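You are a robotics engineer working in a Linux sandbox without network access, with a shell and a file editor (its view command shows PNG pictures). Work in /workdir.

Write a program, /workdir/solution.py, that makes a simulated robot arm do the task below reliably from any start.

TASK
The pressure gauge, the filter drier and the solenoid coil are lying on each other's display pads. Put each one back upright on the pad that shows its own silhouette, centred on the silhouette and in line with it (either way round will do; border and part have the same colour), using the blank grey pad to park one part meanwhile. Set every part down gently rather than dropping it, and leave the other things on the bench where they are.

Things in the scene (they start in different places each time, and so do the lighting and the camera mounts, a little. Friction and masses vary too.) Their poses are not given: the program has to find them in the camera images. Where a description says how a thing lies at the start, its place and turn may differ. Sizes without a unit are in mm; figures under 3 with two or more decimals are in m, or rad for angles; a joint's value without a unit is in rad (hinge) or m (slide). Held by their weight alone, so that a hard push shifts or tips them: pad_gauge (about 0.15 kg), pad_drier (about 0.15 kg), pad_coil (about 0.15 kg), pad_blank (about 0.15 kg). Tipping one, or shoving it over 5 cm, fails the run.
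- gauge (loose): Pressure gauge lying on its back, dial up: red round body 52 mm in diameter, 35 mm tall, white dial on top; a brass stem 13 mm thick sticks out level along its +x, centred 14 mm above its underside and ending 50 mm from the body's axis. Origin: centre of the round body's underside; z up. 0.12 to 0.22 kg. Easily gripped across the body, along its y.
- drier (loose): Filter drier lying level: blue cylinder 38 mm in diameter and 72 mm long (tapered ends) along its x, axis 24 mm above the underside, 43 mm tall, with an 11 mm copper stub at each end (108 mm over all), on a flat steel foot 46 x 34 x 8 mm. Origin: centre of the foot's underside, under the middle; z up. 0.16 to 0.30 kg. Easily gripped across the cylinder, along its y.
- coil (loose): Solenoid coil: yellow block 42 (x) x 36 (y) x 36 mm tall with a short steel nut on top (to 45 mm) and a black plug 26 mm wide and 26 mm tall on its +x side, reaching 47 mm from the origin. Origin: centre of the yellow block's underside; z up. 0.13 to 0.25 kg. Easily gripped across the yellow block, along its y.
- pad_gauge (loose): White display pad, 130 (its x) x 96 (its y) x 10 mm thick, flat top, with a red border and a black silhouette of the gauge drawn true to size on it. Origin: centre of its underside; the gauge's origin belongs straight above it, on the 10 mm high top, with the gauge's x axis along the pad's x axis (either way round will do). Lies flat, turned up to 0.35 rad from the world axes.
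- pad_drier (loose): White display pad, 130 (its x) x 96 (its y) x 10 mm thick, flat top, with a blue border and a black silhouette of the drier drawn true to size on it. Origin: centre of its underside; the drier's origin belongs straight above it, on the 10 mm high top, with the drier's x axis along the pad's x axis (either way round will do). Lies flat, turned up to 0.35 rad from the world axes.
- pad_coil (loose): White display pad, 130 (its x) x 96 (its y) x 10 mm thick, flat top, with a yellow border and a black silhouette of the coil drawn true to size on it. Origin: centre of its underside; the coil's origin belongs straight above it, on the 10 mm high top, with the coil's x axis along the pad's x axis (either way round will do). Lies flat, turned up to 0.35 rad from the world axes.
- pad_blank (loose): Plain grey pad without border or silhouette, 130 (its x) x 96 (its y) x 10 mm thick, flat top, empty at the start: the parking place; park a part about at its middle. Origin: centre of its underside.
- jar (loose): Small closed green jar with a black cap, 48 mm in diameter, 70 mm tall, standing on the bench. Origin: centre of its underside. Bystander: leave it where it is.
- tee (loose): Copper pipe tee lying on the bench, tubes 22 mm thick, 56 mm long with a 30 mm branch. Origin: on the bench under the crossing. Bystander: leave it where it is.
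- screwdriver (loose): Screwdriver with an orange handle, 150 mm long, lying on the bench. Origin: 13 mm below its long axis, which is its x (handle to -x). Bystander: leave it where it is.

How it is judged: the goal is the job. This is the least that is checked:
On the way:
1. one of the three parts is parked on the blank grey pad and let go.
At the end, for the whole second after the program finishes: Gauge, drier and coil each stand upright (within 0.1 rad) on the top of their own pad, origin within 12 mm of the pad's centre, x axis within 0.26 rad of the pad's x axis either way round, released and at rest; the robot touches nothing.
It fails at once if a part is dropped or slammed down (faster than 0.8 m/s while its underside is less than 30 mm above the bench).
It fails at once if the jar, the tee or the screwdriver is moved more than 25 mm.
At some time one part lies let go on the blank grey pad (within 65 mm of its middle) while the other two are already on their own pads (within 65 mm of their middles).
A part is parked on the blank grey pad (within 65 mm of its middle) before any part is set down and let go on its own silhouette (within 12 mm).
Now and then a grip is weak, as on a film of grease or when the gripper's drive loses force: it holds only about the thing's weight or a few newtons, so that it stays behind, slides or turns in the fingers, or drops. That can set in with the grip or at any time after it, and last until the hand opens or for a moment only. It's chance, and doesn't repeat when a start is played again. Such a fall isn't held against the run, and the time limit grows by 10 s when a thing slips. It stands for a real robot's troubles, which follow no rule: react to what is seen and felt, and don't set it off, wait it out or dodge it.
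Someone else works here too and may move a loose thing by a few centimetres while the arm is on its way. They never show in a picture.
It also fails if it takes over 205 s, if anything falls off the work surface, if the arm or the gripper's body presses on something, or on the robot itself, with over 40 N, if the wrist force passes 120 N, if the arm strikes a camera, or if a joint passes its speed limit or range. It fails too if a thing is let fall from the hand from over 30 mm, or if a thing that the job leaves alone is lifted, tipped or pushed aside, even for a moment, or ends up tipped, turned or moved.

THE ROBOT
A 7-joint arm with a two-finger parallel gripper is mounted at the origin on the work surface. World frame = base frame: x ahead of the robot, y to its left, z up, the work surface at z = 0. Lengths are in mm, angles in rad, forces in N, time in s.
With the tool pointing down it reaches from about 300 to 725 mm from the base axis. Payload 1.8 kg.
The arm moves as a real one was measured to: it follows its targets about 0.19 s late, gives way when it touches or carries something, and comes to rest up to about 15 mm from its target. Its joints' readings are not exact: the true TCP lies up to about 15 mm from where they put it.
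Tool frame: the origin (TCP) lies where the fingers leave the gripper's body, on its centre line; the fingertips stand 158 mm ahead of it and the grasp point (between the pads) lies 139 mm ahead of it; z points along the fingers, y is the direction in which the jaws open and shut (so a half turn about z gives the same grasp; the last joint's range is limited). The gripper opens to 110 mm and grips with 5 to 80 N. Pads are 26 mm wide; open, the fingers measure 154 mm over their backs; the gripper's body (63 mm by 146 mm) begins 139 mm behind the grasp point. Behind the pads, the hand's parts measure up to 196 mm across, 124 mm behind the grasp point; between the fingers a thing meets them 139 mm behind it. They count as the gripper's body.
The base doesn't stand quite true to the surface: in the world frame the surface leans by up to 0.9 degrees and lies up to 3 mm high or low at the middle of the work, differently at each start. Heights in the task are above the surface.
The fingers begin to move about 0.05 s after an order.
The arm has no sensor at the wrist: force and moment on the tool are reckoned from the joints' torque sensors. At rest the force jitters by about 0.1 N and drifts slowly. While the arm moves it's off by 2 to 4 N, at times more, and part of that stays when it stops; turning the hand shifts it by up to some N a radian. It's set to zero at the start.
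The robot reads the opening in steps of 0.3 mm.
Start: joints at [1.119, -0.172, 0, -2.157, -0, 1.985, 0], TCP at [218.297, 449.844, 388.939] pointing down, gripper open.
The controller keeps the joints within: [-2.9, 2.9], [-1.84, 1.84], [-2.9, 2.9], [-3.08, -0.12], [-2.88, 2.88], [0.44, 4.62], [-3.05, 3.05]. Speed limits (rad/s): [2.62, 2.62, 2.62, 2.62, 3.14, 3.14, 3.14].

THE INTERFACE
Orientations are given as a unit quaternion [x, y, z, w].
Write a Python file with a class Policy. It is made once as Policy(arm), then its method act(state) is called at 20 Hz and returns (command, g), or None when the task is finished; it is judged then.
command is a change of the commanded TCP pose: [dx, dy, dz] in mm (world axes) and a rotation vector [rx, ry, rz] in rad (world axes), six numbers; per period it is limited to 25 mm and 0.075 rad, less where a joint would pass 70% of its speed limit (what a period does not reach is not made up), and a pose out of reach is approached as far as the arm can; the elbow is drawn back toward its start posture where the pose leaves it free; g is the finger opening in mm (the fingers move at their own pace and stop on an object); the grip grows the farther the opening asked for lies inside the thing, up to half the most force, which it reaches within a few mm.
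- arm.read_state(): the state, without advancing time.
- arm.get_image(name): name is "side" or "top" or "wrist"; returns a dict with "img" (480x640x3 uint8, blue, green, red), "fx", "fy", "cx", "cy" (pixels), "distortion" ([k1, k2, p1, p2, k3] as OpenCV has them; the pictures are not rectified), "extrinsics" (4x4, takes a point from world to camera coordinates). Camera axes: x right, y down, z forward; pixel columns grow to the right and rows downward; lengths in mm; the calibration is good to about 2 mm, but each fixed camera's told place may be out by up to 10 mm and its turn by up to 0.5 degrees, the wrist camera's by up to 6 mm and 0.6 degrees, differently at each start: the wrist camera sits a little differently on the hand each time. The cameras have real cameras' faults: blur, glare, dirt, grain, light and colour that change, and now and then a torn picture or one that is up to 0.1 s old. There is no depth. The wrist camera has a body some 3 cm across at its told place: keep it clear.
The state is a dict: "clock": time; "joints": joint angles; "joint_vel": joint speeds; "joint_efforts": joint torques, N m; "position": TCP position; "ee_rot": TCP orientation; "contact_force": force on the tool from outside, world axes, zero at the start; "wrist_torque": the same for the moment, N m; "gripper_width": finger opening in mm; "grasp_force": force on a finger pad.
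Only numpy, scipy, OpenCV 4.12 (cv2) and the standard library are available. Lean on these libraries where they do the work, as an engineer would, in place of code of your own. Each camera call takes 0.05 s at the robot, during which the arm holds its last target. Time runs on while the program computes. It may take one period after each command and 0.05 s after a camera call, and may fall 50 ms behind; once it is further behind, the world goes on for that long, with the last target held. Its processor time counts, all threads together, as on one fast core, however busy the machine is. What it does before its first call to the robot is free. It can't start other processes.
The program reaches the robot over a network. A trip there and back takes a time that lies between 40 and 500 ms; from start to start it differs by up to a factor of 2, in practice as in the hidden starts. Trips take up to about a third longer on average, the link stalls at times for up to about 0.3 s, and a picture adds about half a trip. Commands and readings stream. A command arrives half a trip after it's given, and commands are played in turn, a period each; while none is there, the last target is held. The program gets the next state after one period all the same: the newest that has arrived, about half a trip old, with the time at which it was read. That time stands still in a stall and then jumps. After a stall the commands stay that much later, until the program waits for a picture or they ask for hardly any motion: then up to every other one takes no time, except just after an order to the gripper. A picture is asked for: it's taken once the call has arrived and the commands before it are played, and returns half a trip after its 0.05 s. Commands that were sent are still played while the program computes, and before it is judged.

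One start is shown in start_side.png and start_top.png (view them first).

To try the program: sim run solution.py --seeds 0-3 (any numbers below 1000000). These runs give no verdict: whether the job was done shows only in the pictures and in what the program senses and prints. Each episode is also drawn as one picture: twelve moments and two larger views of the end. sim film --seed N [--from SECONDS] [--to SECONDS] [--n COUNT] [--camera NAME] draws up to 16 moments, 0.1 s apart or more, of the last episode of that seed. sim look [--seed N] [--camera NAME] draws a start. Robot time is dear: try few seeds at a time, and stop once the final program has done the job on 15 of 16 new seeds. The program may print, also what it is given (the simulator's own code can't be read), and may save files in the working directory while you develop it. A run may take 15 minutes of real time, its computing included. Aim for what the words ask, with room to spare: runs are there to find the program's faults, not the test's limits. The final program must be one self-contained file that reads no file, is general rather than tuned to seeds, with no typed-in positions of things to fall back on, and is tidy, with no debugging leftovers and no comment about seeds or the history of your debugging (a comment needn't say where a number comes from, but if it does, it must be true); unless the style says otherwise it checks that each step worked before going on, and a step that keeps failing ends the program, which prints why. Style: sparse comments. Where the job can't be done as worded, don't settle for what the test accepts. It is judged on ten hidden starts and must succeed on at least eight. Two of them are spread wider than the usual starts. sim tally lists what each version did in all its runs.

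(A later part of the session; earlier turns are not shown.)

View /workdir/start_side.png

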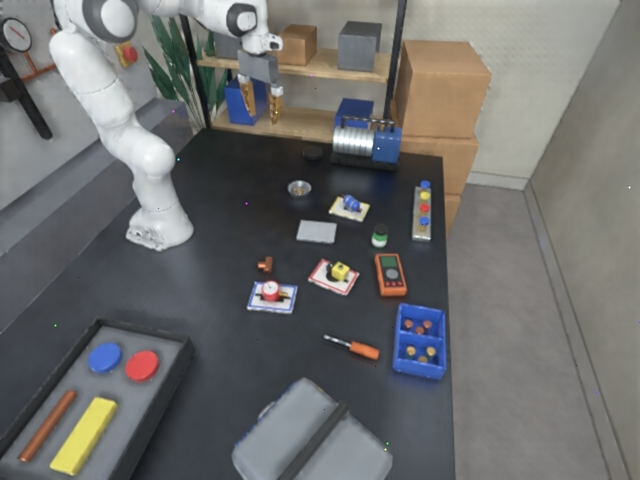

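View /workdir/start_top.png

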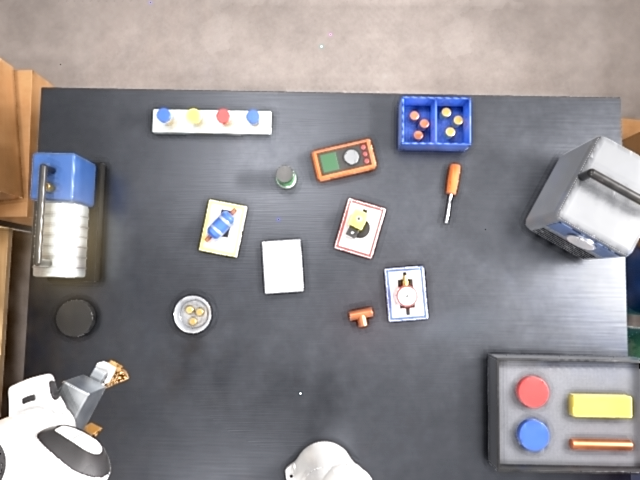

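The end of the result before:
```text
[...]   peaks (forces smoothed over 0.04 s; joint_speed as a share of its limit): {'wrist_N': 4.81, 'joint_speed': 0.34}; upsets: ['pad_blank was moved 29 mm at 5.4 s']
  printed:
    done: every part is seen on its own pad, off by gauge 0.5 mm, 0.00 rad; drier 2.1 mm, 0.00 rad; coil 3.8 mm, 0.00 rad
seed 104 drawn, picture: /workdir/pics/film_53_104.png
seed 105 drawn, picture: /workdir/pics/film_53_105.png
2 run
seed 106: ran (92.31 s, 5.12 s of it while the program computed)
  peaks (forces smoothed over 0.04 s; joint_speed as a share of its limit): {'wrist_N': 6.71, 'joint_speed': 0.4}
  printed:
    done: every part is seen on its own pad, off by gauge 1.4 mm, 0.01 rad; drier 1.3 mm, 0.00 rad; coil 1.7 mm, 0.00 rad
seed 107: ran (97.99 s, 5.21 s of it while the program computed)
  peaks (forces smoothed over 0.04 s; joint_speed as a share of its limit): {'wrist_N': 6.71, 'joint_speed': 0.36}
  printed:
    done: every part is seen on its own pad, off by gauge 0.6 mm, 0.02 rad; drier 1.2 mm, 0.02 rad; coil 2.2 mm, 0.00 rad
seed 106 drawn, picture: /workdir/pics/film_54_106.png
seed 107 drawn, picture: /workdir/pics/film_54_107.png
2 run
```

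```bash
cd /workdir && (sim run solution.py --seeds 108-109 > o1.txt 2>&1 & sim run solution.py --seeds 110-111 > o2.txt 2>&1; wait); cat o1.txt o2.txt
```

```text
seed 108: ran (107.25 s, 7.34 s of it while the program computed)
  peaks (forces smoothed over 0.04 s; joint_speed as a share of its limit): {'wrist_N': 7.09, 'joint_speed': 0.39}; upsets: ['pad_blank was moved 27 mm at 2.6 s']
  printed:
    done: every part is seen on its own pad, off by gauge 1.7 mm, 0.00 rad; drier 1.1 mm, 0.00 rad; coil 0.9 mm, 0.02 rad
seed 109: ran (94.23 s, 6.71 s of it while the program computed)
  peaks (forces smoothed over 0.04 s; joint_speed as a share of its limit): {'wrist_N': 6.0, 'joint_speed': 0.31}
  printed:
    done: every part is seen on its own pad, off by gauge 3.6 mm, 0.01 rad; drier 1.3 mm, 0.01 rad; coil 0.8 mm, 0.01 rad
seed 108 drawn, picture: /workdir/pics/film_57_108.png
seed 109 drawn, picture: /workdir/pics/film_57_109.png
2 run
seed 110: ran (97.97 s, 6.52 s of it while the program computed)
  peaks (forces smoothed over 0.04 s; joint_speed as a share of its limit): {'wrist_N': 6.5, 'joint_speed': 0.45}
  printed:
    done: every part is seen on its own pad, off by gauge 0.7 mm, 0.03 rad; drier 2.1 mm, 0.00 rad; coil 0.4 mm, 0.01 rad
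seed 111: ran (99.26 s, 6.38 s of it while the program computed)
  peaks (forces smoothed over 0.04 s; joint_speed as a share of its limit): {'wrist_N': 6.31, 'joint_speed': 0.48}
  printed:
    done: every part is seen on its own pad, off by gauge 2.2 mm, 0.04 rad; drier 3.1 mm, 0.03 rad; coil 3.1 mm, 0.01 rad
seed 110 drawn, picture: /workdir/pics/film_58_110.png
seed 111 drawn, picture: /workdir/pics/film_58_111.png
2 run
```

```bash
cd /workdir && (sim run solution.py --seeds 112-113 > o1.txt 2>&1 & sim run solution.py --seeds 114-115 > o2.txt 2>&1; wait); cat o1.txt o2.txt
```

```text
seed 112: ran (110.99 s, 7.56 s of it while the program computed)
  peaks (forces smoothed over 0.04 s; joint_speed as a share of its limit): {'wrist_N': 5.97, 'joint_speed': 0.45}
  printed:
    done: every part is seen on its own pad, off by gauge 0.9 mm, 0.02 rad; drier 0.7 mm, 0.01 rad; coil 1.5 mm, 0.00 rad
seed 113: ran (106.69 s, 7.12 s of it while the program computed)
  peaks (forces smoothed over 0.04 s; joint_speed as a share of its limit): {'wrist_N': 6.16, 'joint_speed': 0.47}
  printed:
    done: every part is seen on its own pad, off by gauge 2.3 mm, 0.02 rad; drier 1.3 mm, 0.00 rad; coil 0.5 mm, 0.02 rad
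seed 112 drawn, picture: /workdir/pics/film_60_112.png
seed 113 drawn, picture: /workdir/pics/film_60_113.png
2 run
seed 114: ran (90.62 s, 6.92 s of it while the program computed)
  peaks (forces smoothed over 0.04 s; joint_speed as a share of its limit): {'wrist_N': 5.98, 'joint_speed': 0.45}
  printed:
    done: every part is seen on its own pad, off by gauge 1.8 mm, 0.00 rad; drier 1.1 mm, 0.00 rad; coil 1.6 mm, 0.01 rad
seed 115: ran (93.76 s, 6.44 s of it while the program computed)
  peaks (forces smoothed over 0.04 s; joint_speed as a share of its limit): {'wrist_N': 6.3, 'joint_speed': 0.32}
  printed:
    done: every part is seen on its own pad, off by gauge 2.6 mm, 0.01 rad; drier 0.9 mm, 0.01 rad; coil 1.1 mm, 0.01 rad
seed 114 drawn, picture: /workdir/pics/film_62_114.png
seed 115 drawn, picture: /workdir/pics/film_62_115.png
2 run
```

```bash
cd /workdir && python3 - <<'E'
import cv2,glob,numpy as np
for k in range(4):
    rows=[]
    for s in range(100+4*k,104+4*k):
        f=glob.glob(f'pics/film_*_{s}.png')[0]; im=cv2.imread(f)[675:]
        top=cv2.resize(im[60:330,700:1100],None,fx=450/270,fy=450/270,interpolation=cv2.INTER_CUBIC)
        t=np.hstack([im[:,100:500],top[:450]]); cv2.putText(t,str(s),(10,440),0,1,(0,255,255),2); rows.append(t)
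    cv2.imwrite(f'e{k}.png',np.vstack([np.hstack(rows[:2]),np.hstack(rows[2:])]))
E
sim tally | tail -4
```

View /workdir/e0.png

View /workdir/e1.png

View /workdir/e2.png

View /workdir/e3.png

```text
version 17, devdrop.py: 2 runs, on seeds 18,21; peak wrist force 7 N, highest fall 68 mm, largest shift of a thing to be left alone 0 mm
version 18, devtip_g.py: 2 runs, on seeds 12,25; peak wrist force 19 N, highest fall 3 mm, largest shift of a thing to be left alone 0 mm
version 19, dev.py: 1 runs, on seeds 24; peak wrist force 6 N, highest fall 0 mm, largest shift of a thing to be left alone 0 mm
version 20, solution.py as it stands: 16 runs, on seeds 100-115; peak wrist force 7 N, highest fall 0 mm, largest shift of a thing to be left alone 0 mm
```

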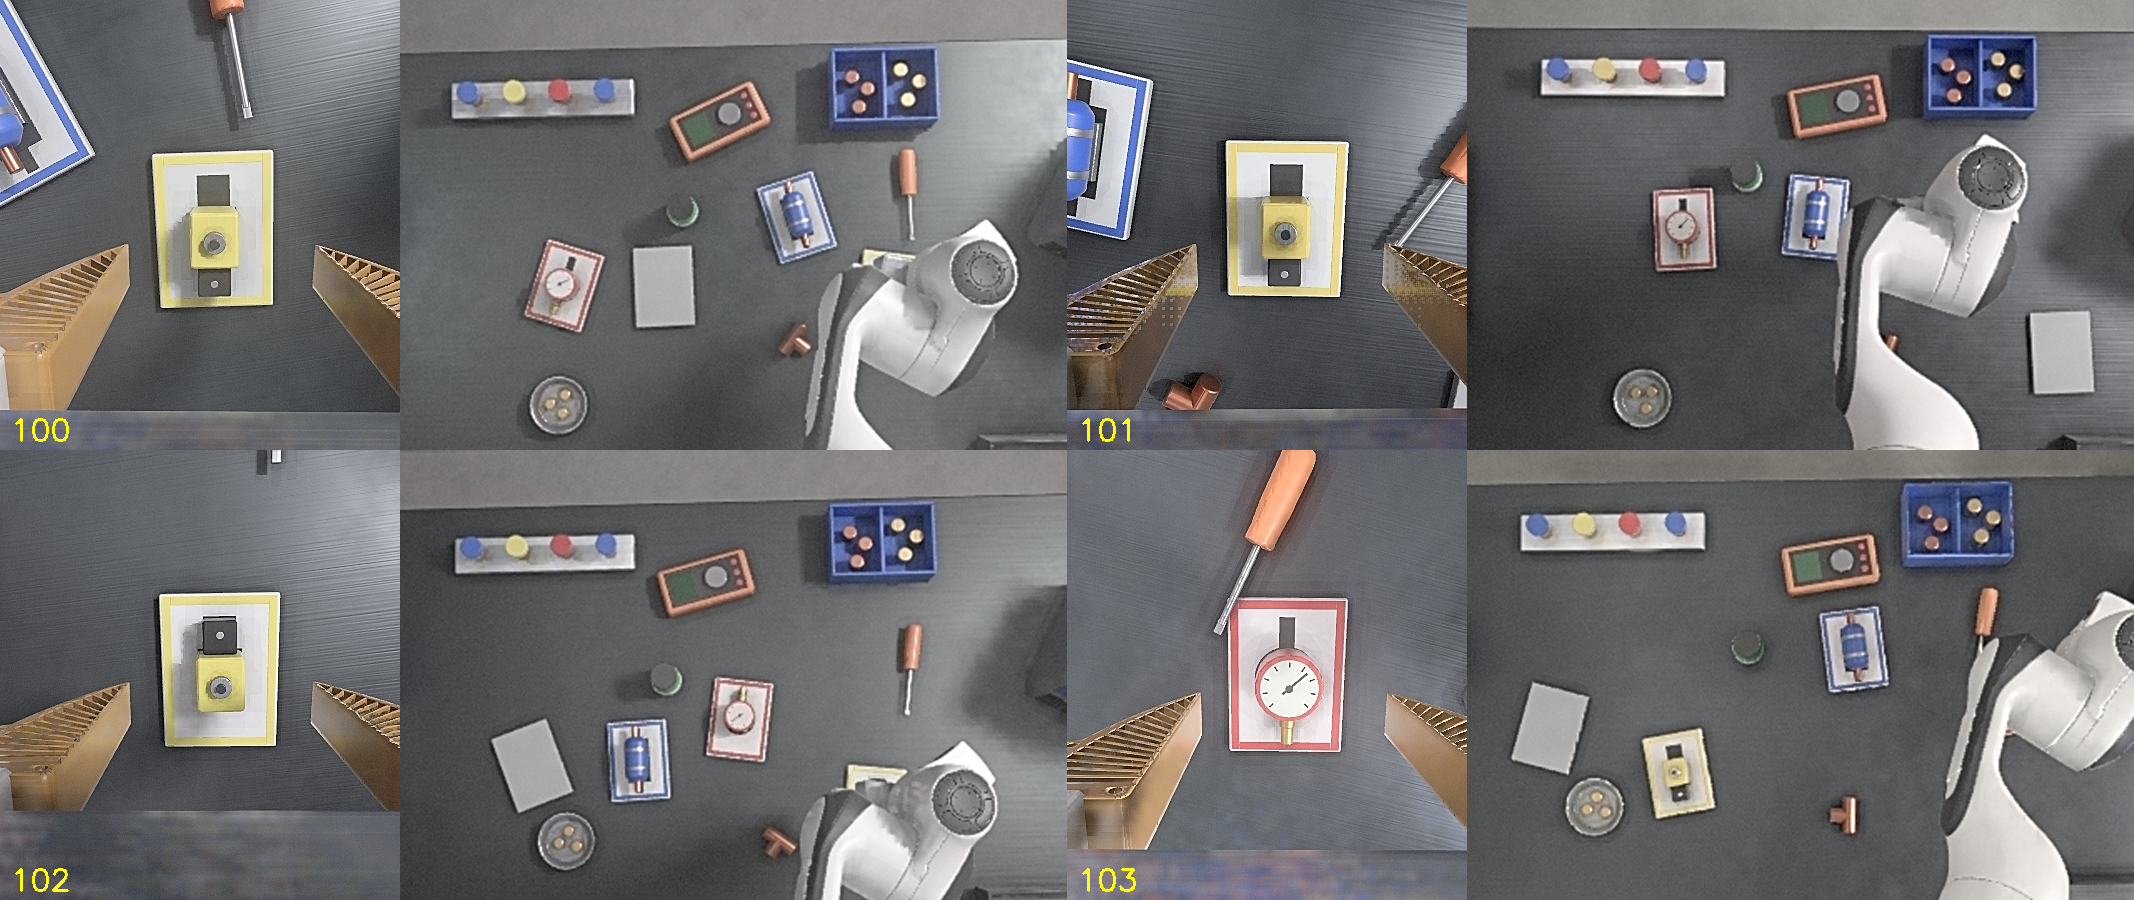

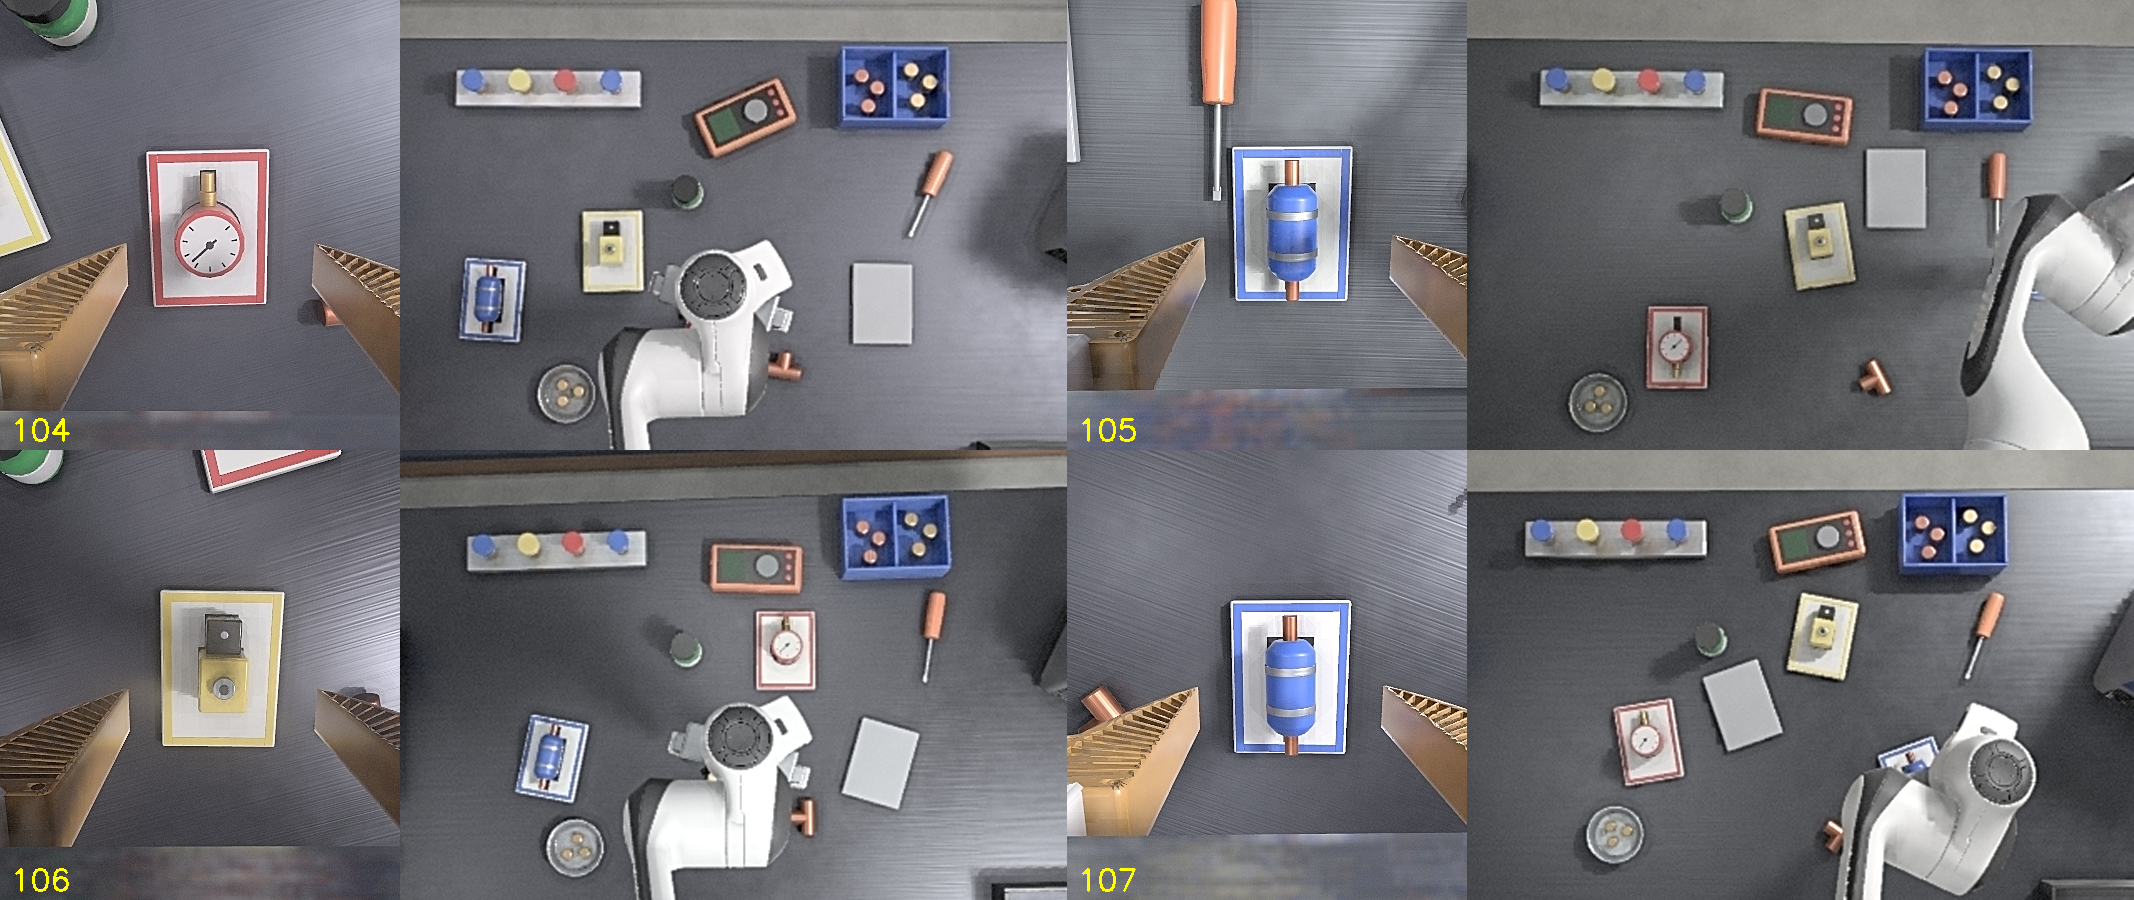

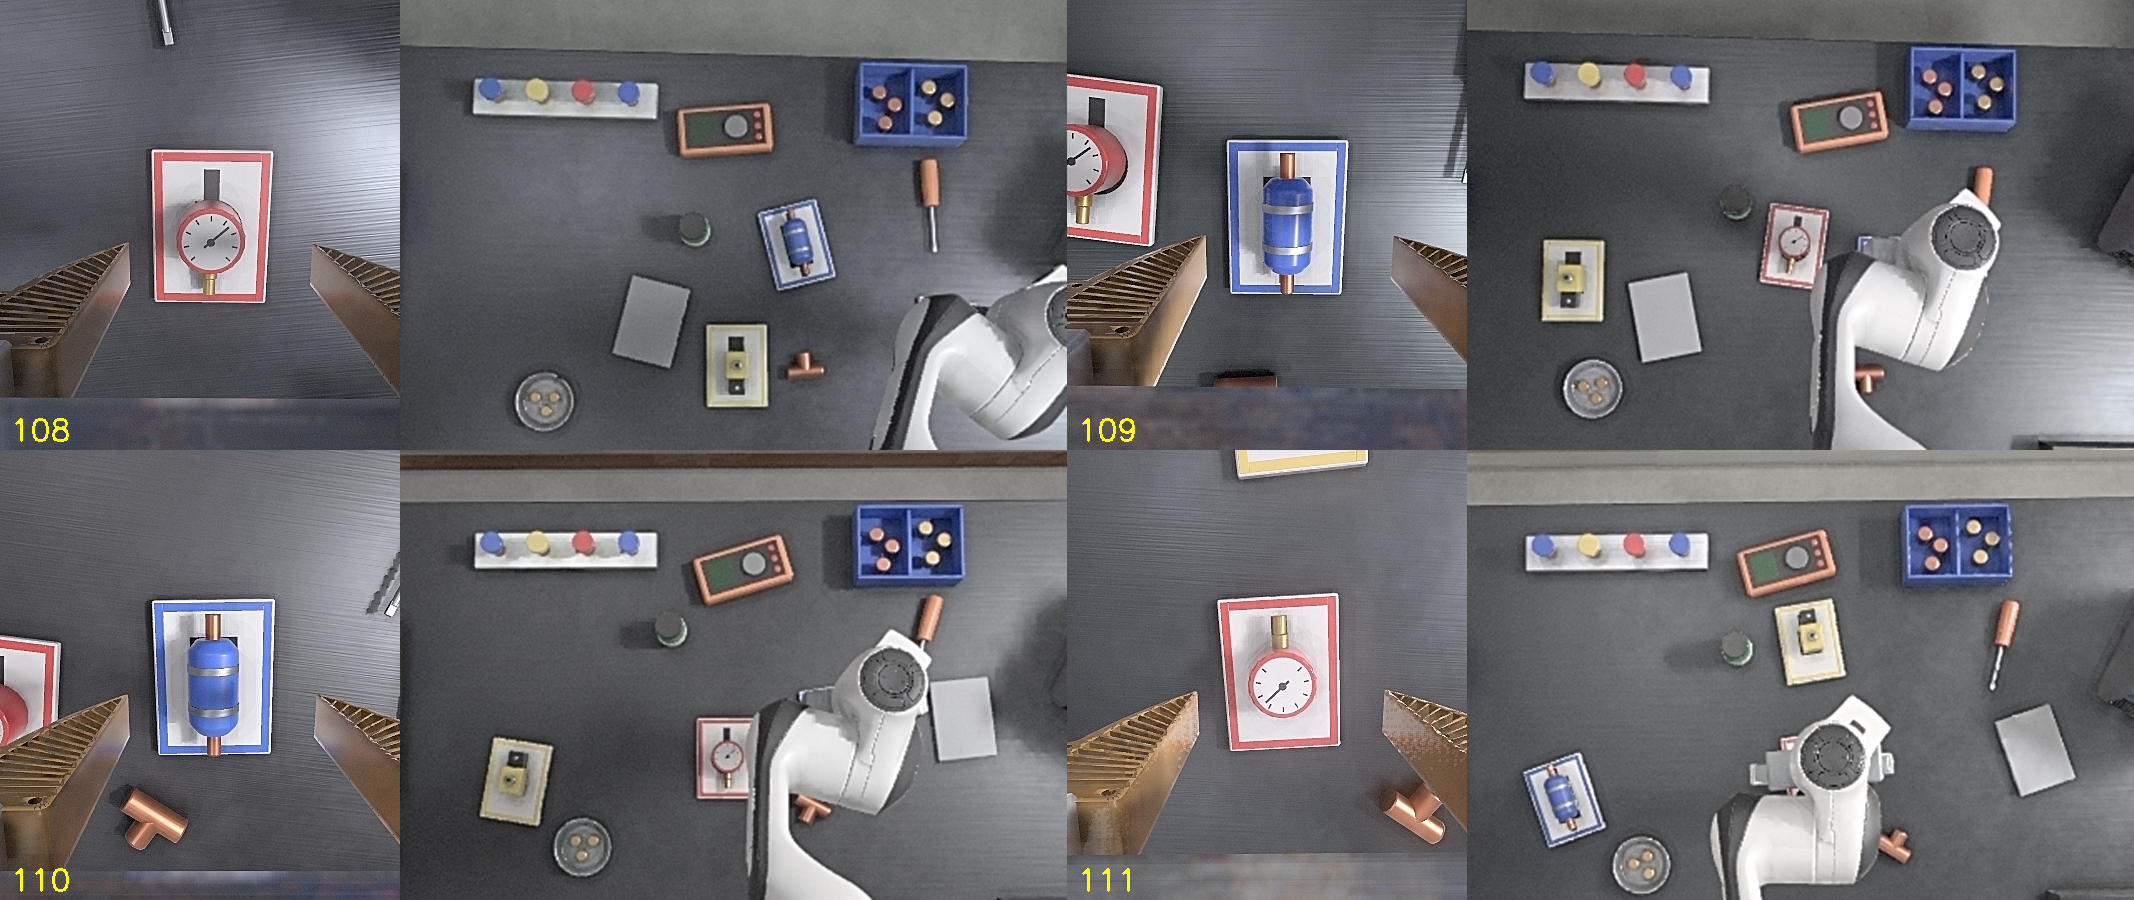

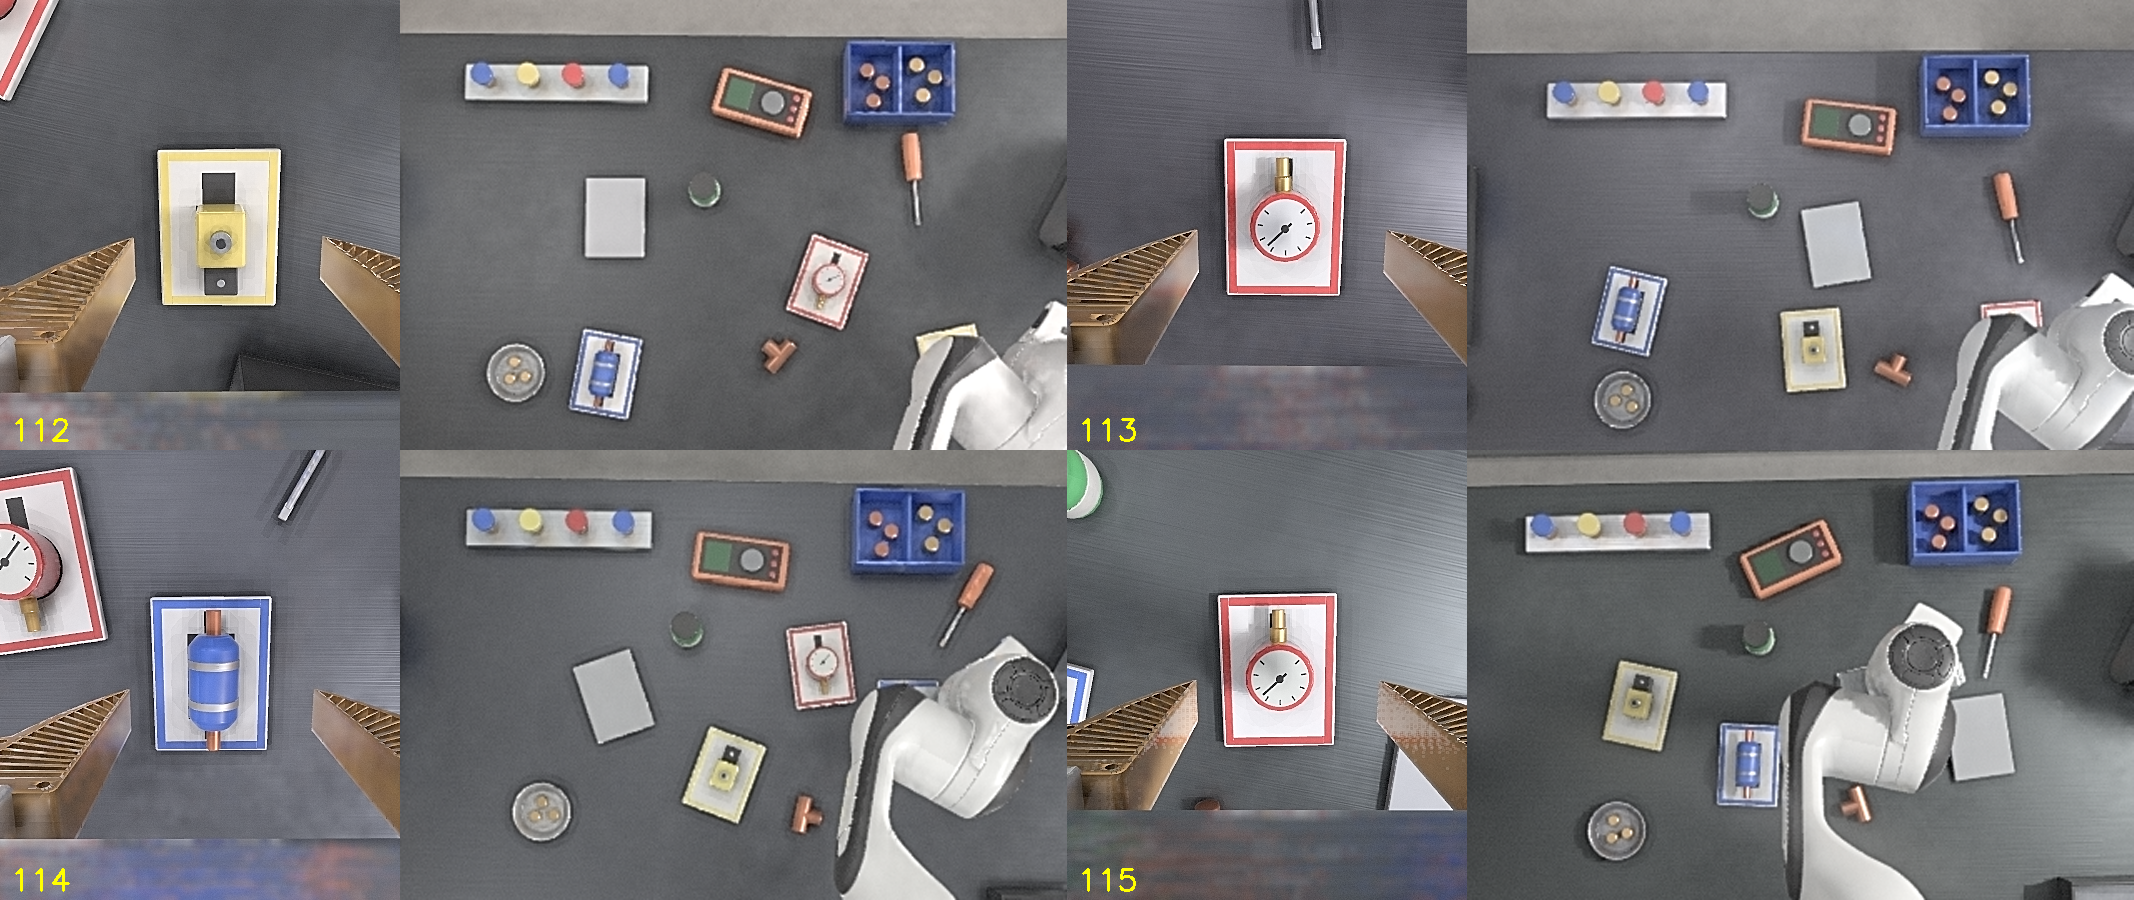

